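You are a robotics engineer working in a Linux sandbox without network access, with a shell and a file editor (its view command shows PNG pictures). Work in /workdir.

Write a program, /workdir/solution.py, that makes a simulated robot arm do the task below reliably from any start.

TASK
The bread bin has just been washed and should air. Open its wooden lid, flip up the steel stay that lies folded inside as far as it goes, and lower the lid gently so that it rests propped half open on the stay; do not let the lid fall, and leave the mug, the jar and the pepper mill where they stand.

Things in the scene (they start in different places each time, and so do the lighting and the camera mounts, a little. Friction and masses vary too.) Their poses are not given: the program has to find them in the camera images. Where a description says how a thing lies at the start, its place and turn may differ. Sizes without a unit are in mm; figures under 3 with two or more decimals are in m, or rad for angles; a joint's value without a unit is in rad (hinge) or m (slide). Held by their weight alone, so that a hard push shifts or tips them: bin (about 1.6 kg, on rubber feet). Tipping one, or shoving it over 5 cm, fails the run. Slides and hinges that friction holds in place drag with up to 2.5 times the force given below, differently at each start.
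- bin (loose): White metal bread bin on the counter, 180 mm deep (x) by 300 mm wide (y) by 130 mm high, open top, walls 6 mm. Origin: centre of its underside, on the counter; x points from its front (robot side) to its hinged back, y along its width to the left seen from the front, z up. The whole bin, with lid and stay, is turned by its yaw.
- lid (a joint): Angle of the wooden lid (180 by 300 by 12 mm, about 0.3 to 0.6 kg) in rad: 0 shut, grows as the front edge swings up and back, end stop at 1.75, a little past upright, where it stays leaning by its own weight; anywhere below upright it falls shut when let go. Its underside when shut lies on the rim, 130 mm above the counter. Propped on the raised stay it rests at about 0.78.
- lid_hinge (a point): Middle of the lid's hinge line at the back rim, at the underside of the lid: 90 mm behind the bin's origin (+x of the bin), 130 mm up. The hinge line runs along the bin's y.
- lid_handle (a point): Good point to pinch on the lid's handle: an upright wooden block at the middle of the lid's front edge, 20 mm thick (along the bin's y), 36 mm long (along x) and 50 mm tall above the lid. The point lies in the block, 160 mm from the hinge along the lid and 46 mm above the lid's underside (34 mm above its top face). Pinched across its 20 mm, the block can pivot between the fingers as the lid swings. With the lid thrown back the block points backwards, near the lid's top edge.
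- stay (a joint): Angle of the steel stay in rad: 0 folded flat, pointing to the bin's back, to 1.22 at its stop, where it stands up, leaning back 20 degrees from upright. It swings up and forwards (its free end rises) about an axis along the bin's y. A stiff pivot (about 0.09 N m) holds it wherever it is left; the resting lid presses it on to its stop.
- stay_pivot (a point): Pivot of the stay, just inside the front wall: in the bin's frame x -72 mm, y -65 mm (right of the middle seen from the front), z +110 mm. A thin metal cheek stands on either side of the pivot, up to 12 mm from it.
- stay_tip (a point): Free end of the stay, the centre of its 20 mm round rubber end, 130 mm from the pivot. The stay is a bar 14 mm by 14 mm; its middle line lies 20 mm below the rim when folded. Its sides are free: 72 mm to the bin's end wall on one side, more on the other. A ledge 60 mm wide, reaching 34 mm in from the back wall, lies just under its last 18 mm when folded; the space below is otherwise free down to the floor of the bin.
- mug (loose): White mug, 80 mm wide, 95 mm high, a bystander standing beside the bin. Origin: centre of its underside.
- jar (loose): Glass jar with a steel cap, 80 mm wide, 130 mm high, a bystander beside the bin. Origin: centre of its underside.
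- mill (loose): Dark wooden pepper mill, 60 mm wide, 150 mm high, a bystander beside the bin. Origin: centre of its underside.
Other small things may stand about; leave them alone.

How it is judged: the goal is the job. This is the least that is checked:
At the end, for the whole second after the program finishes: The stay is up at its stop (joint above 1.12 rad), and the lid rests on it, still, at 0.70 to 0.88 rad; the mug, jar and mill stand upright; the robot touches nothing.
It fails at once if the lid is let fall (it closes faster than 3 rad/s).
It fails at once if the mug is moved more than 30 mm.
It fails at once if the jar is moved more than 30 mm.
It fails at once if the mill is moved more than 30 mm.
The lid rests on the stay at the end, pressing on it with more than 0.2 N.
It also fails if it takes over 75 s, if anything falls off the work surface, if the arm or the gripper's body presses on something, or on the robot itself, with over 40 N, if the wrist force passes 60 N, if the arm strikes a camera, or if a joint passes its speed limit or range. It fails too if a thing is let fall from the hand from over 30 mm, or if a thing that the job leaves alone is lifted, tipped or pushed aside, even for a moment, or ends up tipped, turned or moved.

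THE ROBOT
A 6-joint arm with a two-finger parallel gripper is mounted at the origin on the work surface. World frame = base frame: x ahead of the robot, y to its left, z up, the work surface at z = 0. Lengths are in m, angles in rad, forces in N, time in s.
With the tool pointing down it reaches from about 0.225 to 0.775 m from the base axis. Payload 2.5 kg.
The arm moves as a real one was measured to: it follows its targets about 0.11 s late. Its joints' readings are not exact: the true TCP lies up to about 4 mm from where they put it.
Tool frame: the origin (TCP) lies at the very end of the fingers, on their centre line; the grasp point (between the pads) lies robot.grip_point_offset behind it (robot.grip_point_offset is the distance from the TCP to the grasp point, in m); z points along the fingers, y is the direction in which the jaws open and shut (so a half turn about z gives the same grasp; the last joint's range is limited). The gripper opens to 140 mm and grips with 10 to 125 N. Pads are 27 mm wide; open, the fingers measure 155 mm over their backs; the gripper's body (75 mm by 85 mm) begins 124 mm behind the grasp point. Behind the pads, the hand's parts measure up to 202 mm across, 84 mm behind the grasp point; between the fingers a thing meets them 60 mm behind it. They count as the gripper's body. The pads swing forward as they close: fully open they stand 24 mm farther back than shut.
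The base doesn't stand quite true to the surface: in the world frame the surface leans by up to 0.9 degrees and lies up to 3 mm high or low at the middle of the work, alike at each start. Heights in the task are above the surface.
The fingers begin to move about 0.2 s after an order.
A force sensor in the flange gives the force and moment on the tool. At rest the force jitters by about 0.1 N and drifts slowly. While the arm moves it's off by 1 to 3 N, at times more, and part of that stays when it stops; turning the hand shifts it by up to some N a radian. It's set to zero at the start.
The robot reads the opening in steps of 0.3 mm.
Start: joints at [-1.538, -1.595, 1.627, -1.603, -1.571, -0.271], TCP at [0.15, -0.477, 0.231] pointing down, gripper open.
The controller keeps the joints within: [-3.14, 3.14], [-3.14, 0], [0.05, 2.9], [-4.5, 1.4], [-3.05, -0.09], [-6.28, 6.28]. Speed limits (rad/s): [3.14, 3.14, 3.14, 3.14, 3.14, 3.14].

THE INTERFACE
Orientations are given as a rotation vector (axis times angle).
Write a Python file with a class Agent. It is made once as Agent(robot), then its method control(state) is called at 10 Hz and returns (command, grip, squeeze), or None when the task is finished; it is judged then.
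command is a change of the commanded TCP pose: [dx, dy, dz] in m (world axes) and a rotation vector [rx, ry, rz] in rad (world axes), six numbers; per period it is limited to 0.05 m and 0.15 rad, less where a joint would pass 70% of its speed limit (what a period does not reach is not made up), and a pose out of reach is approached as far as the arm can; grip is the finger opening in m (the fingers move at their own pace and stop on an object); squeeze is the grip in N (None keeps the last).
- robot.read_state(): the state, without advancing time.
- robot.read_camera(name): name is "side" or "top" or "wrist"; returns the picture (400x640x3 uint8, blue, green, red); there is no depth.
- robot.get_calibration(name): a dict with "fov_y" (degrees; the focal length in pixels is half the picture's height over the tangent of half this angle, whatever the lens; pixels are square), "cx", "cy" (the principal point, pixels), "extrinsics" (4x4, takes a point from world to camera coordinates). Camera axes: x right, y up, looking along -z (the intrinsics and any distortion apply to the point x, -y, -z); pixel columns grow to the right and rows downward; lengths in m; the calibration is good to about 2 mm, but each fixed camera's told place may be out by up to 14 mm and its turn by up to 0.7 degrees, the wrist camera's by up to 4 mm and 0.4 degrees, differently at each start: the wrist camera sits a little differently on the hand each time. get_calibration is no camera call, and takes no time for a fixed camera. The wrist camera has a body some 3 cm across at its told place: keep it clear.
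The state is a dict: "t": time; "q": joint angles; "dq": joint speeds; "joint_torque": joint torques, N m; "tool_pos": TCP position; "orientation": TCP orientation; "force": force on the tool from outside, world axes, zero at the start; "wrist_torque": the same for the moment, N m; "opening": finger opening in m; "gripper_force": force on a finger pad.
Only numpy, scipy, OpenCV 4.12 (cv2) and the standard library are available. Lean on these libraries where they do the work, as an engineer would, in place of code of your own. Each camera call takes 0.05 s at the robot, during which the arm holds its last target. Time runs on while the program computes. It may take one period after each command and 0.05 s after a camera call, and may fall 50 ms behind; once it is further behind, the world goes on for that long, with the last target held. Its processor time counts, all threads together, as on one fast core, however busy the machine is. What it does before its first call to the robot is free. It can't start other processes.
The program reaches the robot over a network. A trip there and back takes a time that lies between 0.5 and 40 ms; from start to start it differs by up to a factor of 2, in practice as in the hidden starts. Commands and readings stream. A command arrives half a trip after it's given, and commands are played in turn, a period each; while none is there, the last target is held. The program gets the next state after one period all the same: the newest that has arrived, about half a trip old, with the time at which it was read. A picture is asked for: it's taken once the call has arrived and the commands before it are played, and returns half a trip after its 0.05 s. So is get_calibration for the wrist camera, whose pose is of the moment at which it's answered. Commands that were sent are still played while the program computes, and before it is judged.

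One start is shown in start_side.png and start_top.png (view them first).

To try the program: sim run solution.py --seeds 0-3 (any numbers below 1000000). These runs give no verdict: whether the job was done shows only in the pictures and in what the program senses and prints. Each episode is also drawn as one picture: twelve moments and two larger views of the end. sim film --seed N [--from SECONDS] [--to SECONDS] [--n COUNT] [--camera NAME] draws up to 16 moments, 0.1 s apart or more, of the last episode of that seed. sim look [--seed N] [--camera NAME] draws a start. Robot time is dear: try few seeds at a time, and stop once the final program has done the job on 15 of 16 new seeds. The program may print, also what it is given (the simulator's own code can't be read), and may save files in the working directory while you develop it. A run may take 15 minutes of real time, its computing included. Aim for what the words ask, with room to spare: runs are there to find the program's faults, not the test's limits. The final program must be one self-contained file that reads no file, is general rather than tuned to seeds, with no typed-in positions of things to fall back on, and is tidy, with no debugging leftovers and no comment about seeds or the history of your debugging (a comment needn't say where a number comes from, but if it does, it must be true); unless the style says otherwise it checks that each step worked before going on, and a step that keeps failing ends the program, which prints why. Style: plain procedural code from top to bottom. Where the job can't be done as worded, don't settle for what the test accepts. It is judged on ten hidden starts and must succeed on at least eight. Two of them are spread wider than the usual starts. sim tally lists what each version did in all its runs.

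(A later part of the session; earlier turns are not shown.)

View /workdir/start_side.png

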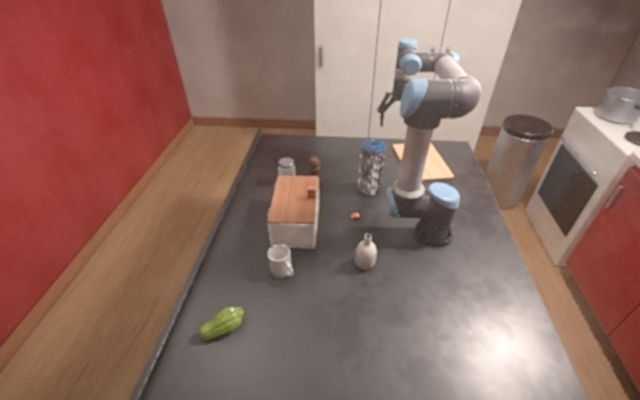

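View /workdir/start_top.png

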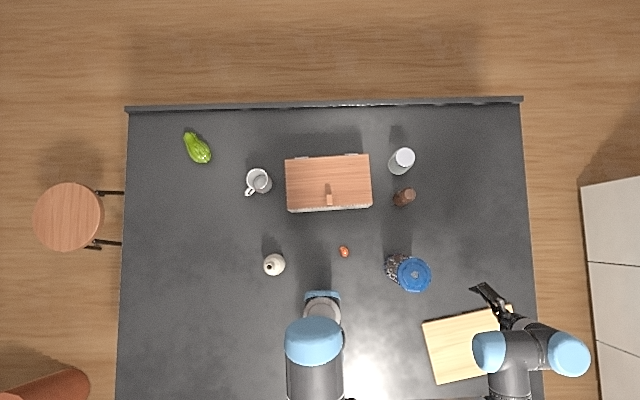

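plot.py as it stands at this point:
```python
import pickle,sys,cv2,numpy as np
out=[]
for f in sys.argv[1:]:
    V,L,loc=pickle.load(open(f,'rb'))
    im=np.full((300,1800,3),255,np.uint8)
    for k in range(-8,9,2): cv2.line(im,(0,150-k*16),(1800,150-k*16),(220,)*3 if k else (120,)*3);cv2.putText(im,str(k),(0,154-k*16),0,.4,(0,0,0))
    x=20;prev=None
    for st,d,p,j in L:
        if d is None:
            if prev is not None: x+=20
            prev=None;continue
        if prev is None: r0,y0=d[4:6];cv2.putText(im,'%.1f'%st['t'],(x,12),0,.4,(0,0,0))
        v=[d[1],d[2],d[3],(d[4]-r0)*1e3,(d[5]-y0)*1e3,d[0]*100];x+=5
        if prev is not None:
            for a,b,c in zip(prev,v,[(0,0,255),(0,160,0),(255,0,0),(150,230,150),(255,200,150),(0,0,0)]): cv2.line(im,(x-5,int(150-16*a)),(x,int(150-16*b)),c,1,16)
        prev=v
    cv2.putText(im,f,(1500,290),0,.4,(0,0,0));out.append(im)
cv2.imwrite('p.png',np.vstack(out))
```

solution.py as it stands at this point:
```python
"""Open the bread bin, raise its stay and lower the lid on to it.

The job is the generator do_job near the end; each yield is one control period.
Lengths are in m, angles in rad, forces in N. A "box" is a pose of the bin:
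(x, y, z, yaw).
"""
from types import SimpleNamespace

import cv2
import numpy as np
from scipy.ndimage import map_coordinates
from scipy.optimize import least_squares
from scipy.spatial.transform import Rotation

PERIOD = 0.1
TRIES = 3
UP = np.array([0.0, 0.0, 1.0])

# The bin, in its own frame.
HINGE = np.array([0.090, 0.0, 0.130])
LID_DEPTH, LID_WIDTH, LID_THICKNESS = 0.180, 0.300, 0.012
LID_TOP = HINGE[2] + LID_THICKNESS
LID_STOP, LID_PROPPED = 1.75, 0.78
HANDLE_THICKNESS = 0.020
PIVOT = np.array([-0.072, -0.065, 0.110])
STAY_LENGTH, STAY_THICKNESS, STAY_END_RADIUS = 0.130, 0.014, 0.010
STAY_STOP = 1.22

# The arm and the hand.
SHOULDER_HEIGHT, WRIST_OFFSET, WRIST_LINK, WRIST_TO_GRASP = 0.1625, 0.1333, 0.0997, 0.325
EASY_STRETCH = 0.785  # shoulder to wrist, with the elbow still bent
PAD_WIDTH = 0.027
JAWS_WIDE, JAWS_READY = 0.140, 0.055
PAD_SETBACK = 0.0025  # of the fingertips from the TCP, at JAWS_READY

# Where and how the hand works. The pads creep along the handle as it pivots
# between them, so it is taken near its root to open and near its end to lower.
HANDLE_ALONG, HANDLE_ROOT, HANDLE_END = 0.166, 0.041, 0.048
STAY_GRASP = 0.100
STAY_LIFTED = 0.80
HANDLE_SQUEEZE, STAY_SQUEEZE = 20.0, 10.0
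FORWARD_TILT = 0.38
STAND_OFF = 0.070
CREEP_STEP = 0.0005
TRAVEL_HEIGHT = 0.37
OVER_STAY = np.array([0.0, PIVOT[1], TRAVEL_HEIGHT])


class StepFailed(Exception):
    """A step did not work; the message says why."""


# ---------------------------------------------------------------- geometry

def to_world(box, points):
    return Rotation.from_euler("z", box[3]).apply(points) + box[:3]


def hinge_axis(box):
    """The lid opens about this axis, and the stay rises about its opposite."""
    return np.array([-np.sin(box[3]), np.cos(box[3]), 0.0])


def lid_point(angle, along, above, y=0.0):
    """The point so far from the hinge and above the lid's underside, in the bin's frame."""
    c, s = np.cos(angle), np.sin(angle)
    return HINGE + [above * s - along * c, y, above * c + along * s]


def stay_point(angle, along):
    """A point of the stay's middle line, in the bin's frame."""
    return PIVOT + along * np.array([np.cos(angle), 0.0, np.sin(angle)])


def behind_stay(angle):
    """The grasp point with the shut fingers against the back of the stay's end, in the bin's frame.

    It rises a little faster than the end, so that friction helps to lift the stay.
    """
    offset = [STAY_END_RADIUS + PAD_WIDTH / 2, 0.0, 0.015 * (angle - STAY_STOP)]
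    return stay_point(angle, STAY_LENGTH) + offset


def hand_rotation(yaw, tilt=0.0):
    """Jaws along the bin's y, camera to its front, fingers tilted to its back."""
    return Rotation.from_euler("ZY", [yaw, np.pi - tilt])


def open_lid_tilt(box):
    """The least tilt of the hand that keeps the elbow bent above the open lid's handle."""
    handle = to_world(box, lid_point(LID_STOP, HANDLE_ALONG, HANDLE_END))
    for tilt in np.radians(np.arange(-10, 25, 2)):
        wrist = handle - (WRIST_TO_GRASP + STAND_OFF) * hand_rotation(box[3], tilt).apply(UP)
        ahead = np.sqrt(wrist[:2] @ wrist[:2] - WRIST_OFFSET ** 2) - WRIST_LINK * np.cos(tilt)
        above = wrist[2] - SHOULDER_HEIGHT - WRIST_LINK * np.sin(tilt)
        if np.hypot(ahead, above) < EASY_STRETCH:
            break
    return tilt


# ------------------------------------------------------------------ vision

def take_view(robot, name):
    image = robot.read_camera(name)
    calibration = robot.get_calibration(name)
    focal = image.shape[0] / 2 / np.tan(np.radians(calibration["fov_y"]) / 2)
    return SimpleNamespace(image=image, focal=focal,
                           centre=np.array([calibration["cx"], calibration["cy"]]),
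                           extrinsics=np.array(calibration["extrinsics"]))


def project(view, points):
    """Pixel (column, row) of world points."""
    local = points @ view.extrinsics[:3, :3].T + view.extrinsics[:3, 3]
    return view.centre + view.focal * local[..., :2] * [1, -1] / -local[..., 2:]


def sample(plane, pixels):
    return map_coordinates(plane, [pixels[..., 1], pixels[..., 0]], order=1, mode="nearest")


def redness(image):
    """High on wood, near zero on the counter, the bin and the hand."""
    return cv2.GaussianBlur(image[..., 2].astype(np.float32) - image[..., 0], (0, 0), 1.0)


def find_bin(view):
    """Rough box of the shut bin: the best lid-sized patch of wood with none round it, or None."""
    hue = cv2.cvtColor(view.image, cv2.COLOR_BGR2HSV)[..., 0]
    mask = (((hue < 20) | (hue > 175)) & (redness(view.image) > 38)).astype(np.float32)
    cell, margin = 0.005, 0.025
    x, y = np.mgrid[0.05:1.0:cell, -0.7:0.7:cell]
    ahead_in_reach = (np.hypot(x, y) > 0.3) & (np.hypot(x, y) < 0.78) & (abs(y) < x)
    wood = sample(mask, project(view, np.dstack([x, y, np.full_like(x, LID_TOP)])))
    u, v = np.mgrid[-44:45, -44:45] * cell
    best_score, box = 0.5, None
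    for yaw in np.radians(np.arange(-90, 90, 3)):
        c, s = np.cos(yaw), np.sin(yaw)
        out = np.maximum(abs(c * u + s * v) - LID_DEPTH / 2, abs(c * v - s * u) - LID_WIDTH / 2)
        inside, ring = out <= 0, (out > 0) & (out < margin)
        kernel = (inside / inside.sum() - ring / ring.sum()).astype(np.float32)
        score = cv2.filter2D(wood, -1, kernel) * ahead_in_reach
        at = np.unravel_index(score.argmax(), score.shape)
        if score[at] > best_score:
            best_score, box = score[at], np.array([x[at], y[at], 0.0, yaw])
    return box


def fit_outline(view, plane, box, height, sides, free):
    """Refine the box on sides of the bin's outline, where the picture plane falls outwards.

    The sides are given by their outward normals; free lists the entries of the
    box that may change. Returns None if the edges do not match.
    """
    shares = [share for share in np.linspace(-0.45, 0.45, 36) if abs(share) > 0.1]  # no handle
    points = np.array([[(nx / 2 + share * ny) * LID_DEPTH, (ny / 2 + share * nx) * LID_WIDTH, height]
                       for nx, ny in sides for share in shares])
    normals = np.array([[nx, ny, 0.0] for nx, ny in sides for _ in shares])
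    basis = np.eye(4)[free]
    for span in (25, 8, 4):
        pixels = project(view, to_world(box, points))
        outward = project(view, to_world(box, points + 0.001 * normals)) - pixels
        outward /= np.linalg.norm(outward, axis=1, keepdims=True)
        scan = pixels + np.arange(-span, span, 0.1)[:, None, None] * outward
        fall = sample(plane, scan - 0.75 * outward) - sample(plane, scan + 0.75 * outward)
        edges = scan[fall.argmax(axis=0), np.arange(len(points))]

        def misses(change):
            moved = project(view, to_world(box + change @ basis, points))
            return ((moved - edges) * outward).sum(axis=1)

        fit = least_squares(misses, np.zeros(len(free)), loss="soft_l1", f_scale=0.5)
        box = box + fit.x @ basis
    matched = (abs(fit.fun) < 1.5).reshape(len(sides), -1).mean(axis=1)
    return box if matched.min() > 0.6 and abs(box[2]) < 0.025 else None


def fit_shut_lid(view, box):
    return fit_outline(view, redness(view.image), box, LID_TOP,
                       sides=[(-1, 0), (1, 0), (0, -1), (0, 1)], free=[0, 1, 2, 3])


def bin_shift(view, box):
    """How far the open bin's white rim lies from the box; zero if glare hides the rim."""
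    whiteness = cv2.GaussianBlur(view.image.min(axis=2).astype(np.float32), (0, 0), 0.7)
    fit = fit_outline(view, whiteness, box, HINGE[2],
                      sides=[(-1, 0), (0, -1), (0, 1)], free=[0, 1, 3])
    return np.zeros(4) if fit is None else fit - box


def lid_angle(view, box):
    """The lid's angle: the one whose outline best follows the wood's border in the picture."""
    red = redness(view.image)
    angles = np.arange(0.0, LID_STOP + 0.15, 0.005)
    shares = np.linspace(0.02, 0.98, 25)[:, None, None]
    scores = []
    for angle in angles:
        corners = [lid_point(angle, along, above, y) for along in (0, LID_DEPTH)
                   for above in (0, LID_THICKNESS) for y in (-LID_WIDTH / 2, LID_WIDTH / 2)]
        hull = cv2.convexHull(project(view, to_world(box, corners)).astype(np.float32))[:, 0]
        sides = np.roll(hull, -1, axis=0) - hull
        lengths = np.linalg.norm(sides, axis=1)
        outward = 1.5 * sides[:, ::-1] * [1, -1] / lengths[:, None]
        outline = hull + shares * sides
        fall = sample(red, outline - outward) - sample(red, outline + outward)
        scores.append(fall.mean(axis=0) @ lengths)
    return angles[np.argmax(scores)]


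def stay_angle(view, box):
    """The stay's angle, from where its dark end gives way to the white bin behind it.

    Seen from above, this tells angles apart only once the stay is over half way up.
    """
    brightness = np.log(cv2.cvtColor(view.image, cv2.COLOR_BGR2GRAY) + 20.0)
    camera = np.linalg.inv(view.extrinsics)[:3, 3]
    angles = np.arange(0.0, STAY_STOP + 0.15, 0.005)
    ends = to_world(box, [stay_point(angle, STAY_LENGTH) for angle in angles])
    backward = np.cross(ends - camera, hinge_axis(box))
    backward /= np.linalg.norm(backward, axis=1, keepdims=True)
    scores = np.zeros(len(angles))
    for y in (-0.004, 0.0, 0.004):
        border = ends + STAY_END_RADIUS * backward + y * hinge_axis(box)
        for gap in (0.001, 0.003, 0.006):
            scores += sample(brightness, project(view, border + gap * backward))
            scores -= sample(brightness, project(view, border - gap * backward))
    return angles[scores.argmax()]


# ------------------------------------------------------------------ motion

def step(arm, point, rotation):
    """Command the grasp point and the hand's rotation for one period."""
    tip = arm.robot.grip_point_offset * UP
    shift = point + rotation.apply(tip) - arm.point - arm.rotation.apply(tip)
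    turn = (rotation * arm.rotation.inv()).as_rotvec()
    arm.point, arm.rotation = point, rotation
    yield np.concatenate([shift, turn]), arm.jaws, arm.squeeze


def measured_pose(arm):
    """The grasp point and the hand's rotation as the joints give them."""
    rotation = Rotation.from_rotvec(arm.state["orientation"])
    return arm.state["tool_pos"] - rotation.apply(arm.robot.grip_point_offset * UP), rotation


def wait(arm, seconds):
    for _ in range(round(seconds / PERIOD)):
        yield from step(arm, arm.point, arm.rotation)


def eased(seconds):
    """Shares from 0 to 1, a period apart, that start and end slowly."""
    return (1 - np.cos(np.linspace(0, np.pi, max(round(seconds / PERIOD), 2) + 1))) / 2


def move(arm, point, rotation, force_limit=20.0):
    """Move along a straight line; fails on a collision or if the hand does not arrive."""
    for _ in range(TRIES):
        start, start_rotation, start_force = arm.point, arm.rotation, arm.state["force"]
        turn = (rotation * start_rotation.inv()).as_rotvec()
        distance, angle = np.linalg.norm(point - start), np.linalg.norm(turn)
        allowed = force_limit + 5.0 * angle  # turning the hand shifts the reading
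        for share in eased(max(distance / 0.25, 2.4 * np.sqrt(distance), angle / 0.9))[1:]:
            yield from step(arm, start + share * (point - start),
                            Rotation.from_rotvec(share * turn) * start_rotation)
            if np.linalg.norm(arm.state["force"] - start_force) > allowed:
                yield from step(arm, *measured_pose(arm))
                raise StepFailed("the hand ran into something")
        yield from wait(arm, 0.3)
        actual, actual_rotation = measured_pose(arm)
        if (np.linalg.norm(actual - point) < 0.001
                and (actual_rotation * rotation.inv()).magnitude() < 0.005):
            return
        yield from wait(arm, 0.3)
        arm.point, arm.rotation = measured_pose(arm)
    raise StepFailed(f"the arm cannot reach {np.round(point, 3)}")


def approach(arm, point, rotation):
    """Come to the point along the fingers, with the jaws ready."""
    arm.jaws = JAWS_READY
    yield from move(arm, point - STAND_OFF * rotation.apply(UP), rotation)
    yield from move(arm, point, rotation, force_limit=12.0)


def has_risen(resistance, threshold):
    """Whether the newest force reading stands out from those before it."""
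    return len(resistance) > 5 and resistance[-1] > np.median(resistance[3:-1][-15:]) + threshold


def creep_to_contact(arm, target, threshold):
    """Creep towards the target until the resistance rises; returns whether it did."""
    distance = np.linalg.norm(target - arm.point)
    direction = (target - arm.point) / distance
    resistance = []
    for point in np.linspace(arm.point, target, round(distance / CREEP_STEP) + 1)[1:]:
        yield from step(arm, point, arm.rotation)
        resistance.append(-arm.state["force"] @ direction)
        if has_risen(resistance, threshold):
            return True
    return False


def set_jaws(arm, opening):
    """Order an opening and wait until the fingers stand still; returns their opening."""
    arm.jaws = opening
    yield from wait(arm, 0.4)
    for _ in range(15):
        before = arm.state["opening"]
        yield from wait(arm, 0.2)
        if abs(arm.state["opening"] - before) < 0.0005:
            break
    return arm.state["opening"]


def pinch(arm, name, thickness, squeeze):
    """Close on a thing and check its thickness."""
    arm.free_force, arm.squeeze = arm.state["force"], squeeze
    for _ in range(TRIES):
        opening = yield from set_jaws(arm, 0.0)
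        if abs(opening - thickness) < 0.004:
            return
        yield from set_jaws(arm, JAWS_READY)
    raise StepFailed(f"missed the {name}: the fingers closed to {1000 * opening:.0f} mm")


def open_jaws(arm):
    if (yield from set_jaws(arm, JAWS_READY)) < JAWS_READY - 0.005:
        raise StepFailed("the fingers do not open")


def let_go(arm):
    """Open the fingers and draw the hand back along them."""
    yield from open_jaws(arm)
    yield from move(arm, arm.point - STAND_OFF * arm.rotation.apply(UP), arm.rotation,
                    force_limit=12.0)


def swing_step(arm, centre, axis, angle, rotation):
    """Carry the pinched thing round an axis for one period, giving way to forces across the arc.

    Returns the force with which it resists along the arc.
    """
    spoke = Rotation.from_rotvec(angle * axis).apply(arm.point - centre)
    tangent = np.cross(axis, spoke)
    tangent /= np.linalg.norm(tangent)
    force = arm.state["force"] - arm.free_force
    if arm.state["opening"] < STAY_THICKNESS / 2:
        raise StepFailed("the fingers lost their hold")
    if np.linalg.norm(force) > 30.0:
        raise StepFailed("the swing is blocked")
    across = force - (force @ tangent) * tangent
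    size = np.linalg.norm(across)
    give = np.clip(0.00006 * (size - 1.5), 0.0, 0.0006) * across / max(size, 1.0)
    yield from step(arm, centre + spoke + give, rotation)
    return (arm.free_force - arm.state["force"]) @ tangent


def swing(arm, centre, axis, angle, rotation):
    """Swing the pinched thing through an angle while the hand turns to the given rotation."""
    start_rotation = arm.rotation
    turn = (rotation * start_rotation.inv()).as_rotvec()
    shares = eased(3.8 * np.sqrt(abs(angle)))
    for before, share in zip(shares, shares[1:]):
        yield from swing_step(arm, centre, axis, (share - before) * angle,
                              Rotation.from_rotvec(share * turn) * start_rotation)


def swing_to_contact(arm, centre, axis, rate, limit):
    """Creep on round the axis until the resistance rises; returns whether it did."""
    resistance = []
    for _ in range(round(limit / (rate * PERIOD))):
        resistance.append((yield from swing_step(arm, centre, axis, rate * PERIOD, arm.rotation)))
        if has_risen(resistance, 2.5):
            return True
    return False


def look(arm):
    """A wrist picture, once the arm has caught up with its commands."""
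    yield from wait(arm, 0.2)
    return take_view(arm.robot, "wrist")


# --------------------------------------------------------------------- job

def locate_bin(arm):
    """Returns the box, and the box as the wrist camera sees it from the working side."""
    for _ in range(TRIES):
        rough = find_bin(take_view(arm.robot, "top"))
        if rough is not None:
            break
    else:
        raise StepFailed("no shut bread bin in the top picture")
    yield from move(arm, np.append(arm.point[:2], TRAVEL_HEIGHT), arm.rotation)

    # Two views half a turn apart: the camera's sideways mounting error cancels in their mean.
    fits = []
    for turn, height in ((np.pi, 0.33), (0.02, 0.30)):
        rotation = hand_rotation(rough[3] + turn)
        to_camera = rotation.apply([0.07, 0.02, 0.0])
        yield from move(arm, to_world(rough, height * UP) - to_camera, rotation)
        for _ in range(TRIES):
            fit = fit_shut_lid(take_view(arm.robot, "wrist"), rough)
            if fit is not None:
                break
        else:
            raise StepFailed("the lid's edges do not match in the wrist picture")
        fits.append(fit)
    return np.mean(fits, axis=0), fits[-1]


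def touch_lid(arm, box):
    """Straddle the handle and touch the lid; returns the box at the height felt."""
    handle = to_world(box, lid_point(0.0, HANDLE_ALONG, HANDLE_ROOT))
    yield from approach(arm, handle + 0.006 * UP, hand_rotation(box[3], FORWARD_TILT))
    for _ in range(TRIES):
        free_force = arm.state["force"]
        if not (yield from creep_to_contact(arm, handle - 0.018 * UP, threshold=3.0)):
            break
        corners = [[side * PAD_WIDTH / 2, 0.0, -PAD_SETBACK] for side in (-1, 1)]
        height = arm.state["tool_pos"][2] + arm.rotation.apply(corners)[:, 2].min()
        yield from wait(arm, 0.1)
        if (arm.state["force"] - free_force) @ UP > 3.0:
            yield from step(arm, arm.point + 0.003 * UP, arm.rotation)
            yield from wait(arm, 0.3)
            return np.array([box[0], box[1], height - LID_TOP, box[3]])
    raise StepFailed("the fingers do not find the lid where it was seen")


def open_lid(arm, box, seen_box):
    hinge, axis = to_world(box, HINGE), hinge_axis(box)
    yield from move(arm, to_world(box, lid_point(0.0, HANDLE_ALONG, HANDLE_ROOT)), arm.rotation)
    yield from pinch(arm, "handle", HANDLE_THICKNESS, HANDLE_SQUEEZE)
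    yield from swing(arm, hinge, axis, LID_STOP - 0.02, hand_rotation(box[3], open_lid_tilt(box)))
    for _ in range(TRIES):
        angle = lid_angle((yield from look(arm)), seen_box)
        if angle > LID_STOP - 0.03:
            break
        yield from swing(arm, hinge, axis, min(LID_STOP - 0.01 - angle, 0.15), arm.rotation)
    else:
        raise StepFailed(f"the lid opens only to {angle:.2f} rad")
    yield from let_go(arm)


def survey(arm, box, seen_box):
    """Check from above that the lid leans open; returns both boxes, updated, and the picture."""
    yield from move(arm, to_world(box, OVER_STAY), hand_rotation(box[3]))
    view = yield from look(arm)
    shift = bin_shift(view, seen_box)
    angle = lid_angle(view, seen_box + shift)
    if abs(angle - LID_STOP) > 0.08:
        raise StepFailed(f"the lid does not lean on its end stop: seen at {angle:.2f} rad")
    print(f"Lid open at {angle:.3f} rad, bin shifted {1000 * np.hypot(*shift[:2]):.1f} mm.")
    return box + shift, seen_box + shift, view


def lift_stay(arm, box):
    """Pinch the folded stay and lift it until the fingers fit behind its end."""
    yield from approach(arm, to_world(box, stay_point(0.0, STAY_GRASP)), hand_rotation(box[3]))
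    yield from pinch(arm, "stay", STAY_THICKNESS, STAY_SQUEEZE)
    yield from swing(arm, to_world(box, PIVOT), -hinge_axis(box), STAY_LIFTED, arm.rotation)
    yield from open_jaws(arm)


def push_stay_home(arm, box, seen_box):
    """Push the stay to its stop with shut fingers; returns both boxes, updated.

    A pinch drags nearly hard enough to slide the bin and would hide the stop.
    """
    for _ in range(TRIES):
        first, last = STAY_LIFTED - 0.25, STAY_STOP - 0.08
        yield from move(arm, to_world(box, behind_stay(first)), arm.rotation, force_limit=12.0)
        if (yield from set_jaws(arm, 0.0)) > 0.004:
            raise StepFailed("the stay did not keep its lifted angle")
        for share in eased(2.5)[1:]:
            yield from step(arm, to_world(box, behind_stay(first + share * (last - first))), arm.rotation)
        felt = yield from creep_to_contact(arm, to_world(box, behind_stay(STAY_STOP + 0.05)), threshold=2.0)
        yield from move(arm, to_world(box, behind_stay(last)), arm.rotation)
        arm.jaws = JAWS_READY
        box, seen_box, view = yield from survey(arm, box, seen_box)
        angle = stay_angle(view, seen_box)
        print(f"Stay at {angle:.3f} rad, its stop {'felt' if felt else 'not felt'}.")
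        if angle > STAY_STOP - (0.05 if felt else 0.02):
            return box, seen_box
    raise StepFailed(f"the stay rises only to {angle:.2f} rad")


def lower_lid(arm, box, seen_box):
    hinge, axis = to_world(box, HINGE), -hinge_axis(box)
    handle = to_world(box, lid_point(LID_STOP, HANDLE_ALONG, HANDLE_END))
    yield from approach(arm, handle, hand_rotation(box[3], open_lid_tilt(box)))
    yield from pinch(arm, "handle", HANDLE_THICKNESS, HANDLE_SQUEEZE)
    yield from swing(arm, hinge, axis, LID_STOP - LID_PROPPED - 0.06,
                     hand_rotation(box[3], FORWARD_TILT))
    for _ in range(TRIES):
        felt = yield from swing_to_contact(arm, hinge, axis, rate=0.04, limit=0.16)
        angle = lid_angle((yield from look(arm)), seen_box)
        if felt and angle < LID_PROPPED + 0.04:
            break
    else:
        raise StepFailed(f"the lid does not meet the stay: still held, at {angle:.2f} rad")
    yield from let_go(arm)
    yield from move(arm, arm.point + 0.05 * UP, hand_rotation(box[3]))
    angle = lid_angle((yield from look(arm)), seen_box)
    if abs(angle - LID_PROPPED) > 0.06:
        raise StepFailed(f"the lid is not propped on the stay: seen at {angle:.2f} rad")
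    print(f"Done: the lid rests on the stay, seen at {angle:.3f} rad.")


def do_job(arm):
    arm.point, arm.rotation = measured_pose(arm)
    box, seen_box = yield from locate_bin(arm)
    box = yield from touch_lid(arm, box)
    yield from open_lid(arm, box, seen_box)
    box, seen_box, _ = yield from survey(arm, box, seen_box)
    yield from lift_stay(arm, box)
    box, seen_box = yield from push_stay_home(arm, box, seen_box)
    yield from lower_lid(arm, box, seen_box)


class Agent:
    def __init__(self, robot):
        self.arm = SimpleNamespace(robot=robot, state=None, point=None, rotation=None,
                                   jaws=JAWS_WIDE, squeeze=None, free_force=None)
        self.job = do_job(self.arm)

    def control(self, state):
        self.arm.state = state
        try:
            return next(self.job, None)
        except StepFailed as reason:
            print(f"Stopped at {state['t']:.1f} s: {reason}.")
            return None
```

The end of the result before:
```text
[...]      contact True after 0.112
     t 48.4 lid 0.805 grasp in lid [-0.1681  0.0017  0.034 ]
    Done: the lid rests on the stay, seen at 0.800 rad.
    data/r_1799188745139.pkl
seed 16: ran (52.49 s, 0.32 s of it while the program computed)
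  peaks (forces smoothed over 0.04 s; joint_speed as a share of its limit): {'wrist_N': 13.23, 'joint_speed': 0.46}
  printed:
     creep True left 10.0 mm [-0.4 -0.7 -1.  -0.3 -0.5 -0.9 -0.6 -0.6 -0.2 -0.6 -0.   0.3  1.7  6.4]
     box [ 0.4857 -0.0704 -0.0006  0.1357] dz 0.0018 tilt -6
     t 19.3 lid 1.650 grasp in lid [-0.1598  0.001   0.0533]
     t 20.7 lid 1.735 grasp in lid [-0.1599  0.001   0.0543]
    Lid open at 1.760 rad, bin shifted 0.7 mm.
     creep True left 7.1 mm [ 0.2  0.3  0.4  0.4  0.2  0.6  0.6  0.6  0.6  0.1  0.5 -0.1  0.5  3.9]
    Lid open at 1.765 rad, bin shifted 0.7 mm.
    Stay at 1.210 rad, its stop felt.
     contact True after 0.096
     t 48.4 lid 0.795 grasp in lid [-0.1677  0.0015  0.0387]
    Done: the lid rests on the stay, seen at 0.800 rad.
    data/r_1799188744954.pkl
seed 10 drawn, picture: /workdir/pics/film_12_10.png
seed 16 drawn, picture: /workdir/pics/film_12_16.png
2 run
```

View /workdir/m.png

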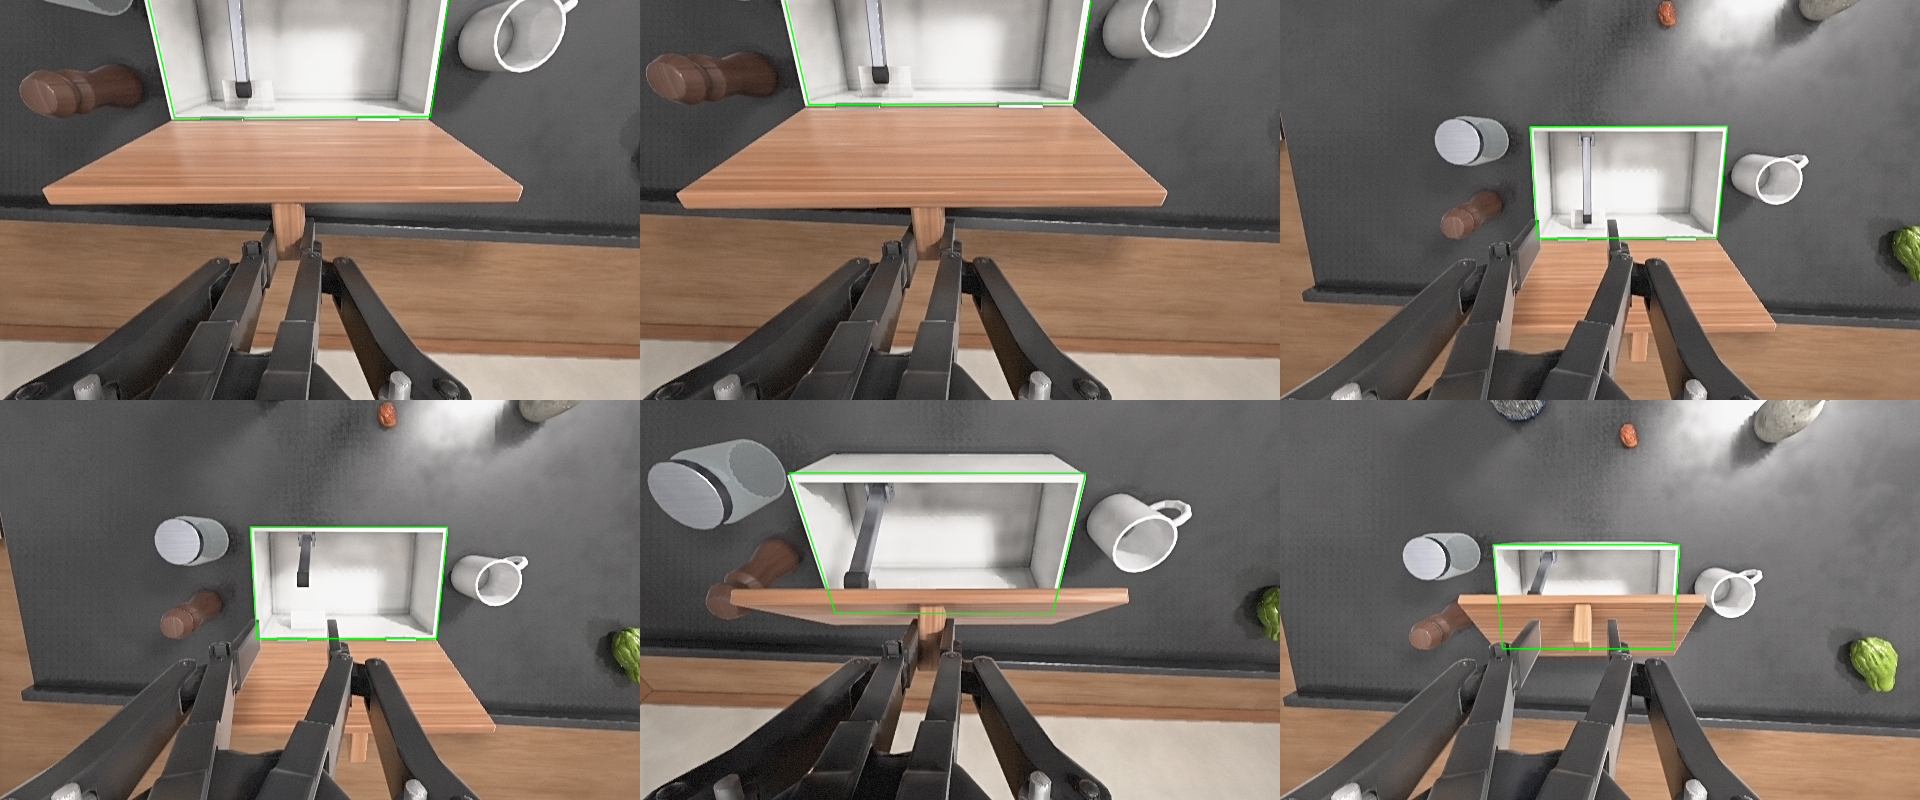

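```bash
cd /workdir; python3 - <<'E'
s=open('solution.py').read()
def rep(a,b):
    global s
    assert s.count(a)==1,a; s=s.replace(a,b)
rep("0.166, 0.041, 0.048","0.166, 0.041, 0.051")
rep('''        if has_risen(resistance, 2.5):
            return True
''','''        if has_risen(resistance, 2.5) or resistance[-1] > 9.0:
            held = yield from swing_step(arm, centre, axis, 0.0, arm.rotation)
            if held > resistance[-1] - 0.5:
                return True
''')
rep("round the axis until the resistance rises; returns","round the axis until the resistance rises and stays up; returns")
rep("felt and angle < LID_PROPPED + 0.04","felt and angle < LID_PROPPED + 0.06")
rep('''def push_stay_home(arm, box, seen_box):
    """Push the stay to its stop with shut fingers; returns both boxes, updated.
''','''def raise_stay(arm, box, seen_box):
    """Lift the stay, then push it to its stop with shut fingers; returns both boxes, updated.
''')
rep('''    for _ in range(TRIES):
        first, last = STAY_LIFTED - 0.25, STAY_STOP - 0.08
''','''    first, last = STAY_LIFTED - 0.25, STAY_STOP - 0.08
    angle = 0.0
    for _ in range(TRIES):
        if angle < first:
            yield from lift_stay(arm, box)
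''')
rep('''            yield from step(arm, to_world(box, behind_stay(first + share * (last - first))), arm.rotation)
        felt = yield from creep_to_contact(arm, to_world(box, behind_stay(STAY_STOP + 0.05)), threshold=2.0)
''','''            point = to_world(box, behind_stay(first + share * (last - first)))
            yield from step(arm, point, arm.rotation)
        past_stop = to_world(box, behind_stay(STAY_STOP + 0.05))
        felt = yield from creep_to_contact(arm, past_stop, threshold=2.0)
''')
rep("the stay did not keep its lifted angle","the fingers cannot shut behind the stay")
rep('''    yield from lift_stay(arm, box)
    box, seen_box = yield from push_stay_home(''','''    box, seen_box = yield from raise_stay(''')
open('solution.py','w').write(s)
E
cat solution.py z_dev.py > dev.py; mv data/r_* old; sim run dev.py --seeds 19,26,35,40;python3 plot.py data/r_*
python3 - <<'E'
import pickle,glob
s=open('solution.py').read().replace("0.0, yaw])\n    return box","0.0, yaw])\n    return box,best_score").replace("best_score, box = 0.5","best_score, box = 0.")
exec(s)
top=pickle.load(open(sorted(glob.glob('data/v_*'))[0],'rb'))[0]
a=[];b2=[]
for f in sorted(glob.glob('pics/look_*'),key=lambda f:int(f[10:-4]))[4:]:
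    top.image=cv2.imread(f);b,sc=find_bin(top);a.append(sc)
    cv2.circle(top.image,tuple(project(top,to_world(b,[0,0,.142])).astype(int)),60,(60,60,60),-1);b2.append(find_bin(top)[1])
print('lid score min/med',min(a),np.median(a),'runner-up max',max(b2))
E
```

View /workdir/p.png

```text
seed 19: ran (54.04 s, 0.3 s of it while the program computed)
  peaks (forces smoothed over 0.04 s; joint_speed as a share of its limit): {'wrist_N': 11.3, 'joint_speed': 0.47}
  printed:
     creep True left 10.0 mm [ 0.4  0.5  0.6  0.   0.2  0.7 -0.   0.4  0.4 -0.  -0.1  0.4  3.2  7.3]
     box [ 0.5436  0.238  -0.0051 -0.5397] dz 0.0019 tilt 0
     t 20.8 lid 1.665 grasp in lid [-0.1626  0.0019  0.0516]
     t 22.1 lid 1.740 grasp in lid [-0.1628  0.0019  0.0517]
    Lid open at 1.760 rad, bin shifted 1.6 mm.
     creep True left 6.6 mm [ 0.3 -0.3 -0.2  0.1  0.3 -0.2  0.1  0.2 -0.2 -0.2 -0.3 -0.4 -0.4  3. ]
    Lid open at 1.760 rad, bin shifted 0.3 mm.
    Stay at 1.215 rad, its stop felt.
     contact True after 0.092
     t 50.0 lid 0.795 grasp in lid [-0.1677  0.0003  0.0426]
    Done: the lid rests on the stay, seen at 0.790 rad.
    data/r_1799214202792.pkl
seed 26: ran (52.78 s, 0.33 s of it while the program computed)
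  peaks (forces smoothed over 0.04 s; joint_speed as a share of its limit): {'wrist_N': 7.82, 'joint_speed': 0.51}
  printed:
     creep True left 11.5 mm [-0.1 -0.   0.3 -0.6 -0.8 -0.9 -0.5 -0.4 -0.3 -0.4 -0.6 -0.8 -0.3  2.9]
     box [ 0.6072 -0.1547 -0.0002  0.4225] dz 0.0031 tilt 10
     t 19.1 lid 1.625 grasp in lid [-0.1591  0.0011  0.0576]
     t 20.7 lid 1.735 grasp in lid [-0.1597  0.001   0.0587]
    Lid open at 1.755 rad, bin shifted 0.5 mm.
     creep True left 7.1 mm [-0.  -0.3  0.2 -0.   0.6  0.6  0.4 -0.   0.  -0.  -0.3  0.2  1.2  3.7]
    Lid open at 1.755 rad, bin shifted 0.4 mm.
    Stay at 1.210 rad, its stop felt.
     contact True after 0.112
     t 48.7 lid 0.795 grasp in lid [-0.1679  0.0007  0.0398]
    Done: the lid rests on the stay, seen at 0.795 rad.
    data/r_1799214201341.pkl
seed 35: ran (51.98 s, 0.32 s of it while the program computed)
  peaks (forces smoothed over 0.04 s; joint_speed as a share of its limit): {'wrist_N': 13.59, 'joint_speed': 0.47}
  printed:
     creep True left 15.0 mm [ 0.1  0.  -0.3 -1.  -0.3  0.1  0.1 -0.   0.1  0.7  0.4  0.6  2.   7.1]
     box [ 0.4777 -0.0542 -0.0004  0.5461] dz 0.0067 tilt -10
     t 18.4 lid 1.650 grasp in lid [-0.1592 -0.0002  0.0531]
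     t 19.8 lid 1.730 grasp in lid [-0.159  -0.0004  0.0548]
    Lid open at 1.760 rad, bin shifted 1.2 mm.
     creep True left 7.6 mm [ 0.7  0.1 -0.   0.4 -0.1  0.3 -0.1  0.4  0.2  0.7  0.4  0.3  0.   2.9]
    Lid open at 1.765 rad, bin shifted 1.0 mm.
    Stay at 1.210 rad, its stop felt.
     contact True after 0.100
     t 47.9 lid 0.810 grasp in lid [-0.1692  0.0018  0.0389]
    Done: the lid rests on the stay, seen at 0.810 rad.
    data/r_1799214201711.pkl
seed 40: ran (52.67 s, 0.33 s of it while the program computed)
  peaks (forces smoothed over 0.04 s; joint_speed as a share of its limit): {'wrist_N': 7.9, 'joint_speed': 0.54}
  printed:
     creep True left 14.5 mm [-0.5 -0.6 -0.5 -0.6 -0.5 -0.6 -0.9 -0.4 -1.  -0.4 -0.4 -0.2 -0.2  2.9]
     box [ 0.5871 -0.0209 -0.0024 -0.7708] dz 0.0061 tilt 4
     t 19.1 lid 1.650 grasp in lid [-0.162   0.0005  0.0541]
     t 20.6 lid 1.740 grasp in lid [-0.1626  0.0005  0.0543]
    Lid open at 1.760 rad, bin shifted 1.0 mm.
     creep True left 6.1 mm [ 0.3 -0.  -0.2 -0.3 -0.7 -0.1 -0.4 -0.   0.2  0.1 -0.1  0.2  1.9  5.1]
    Lid open at 1.760 rad, bin shifted 0.4 mm.
    Stay at 1.220 rad, its stop felt.
     contact True after 0.096
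     t 48.6 lid 0.800 grasp in lid [-0.1678  0.0012  0.0411]
    Done: the lid rests on the stay, seen at 0.795 rad.
    data/r_1799214201337.pkl
seed 19 drawn, picture: /workdir/pics/film_16_19.png
seed 26 drawn, picture: /workdir/pics/film_16_26.png
seed 35 drawn, picture: /workdir/pics/film_16_35.png
seed 40 drawn, picture: /workdir/pics/film_16_40.png
4 run
lid score min/med 0.79217744 0.90464103 runner-up max 0.07059811
```

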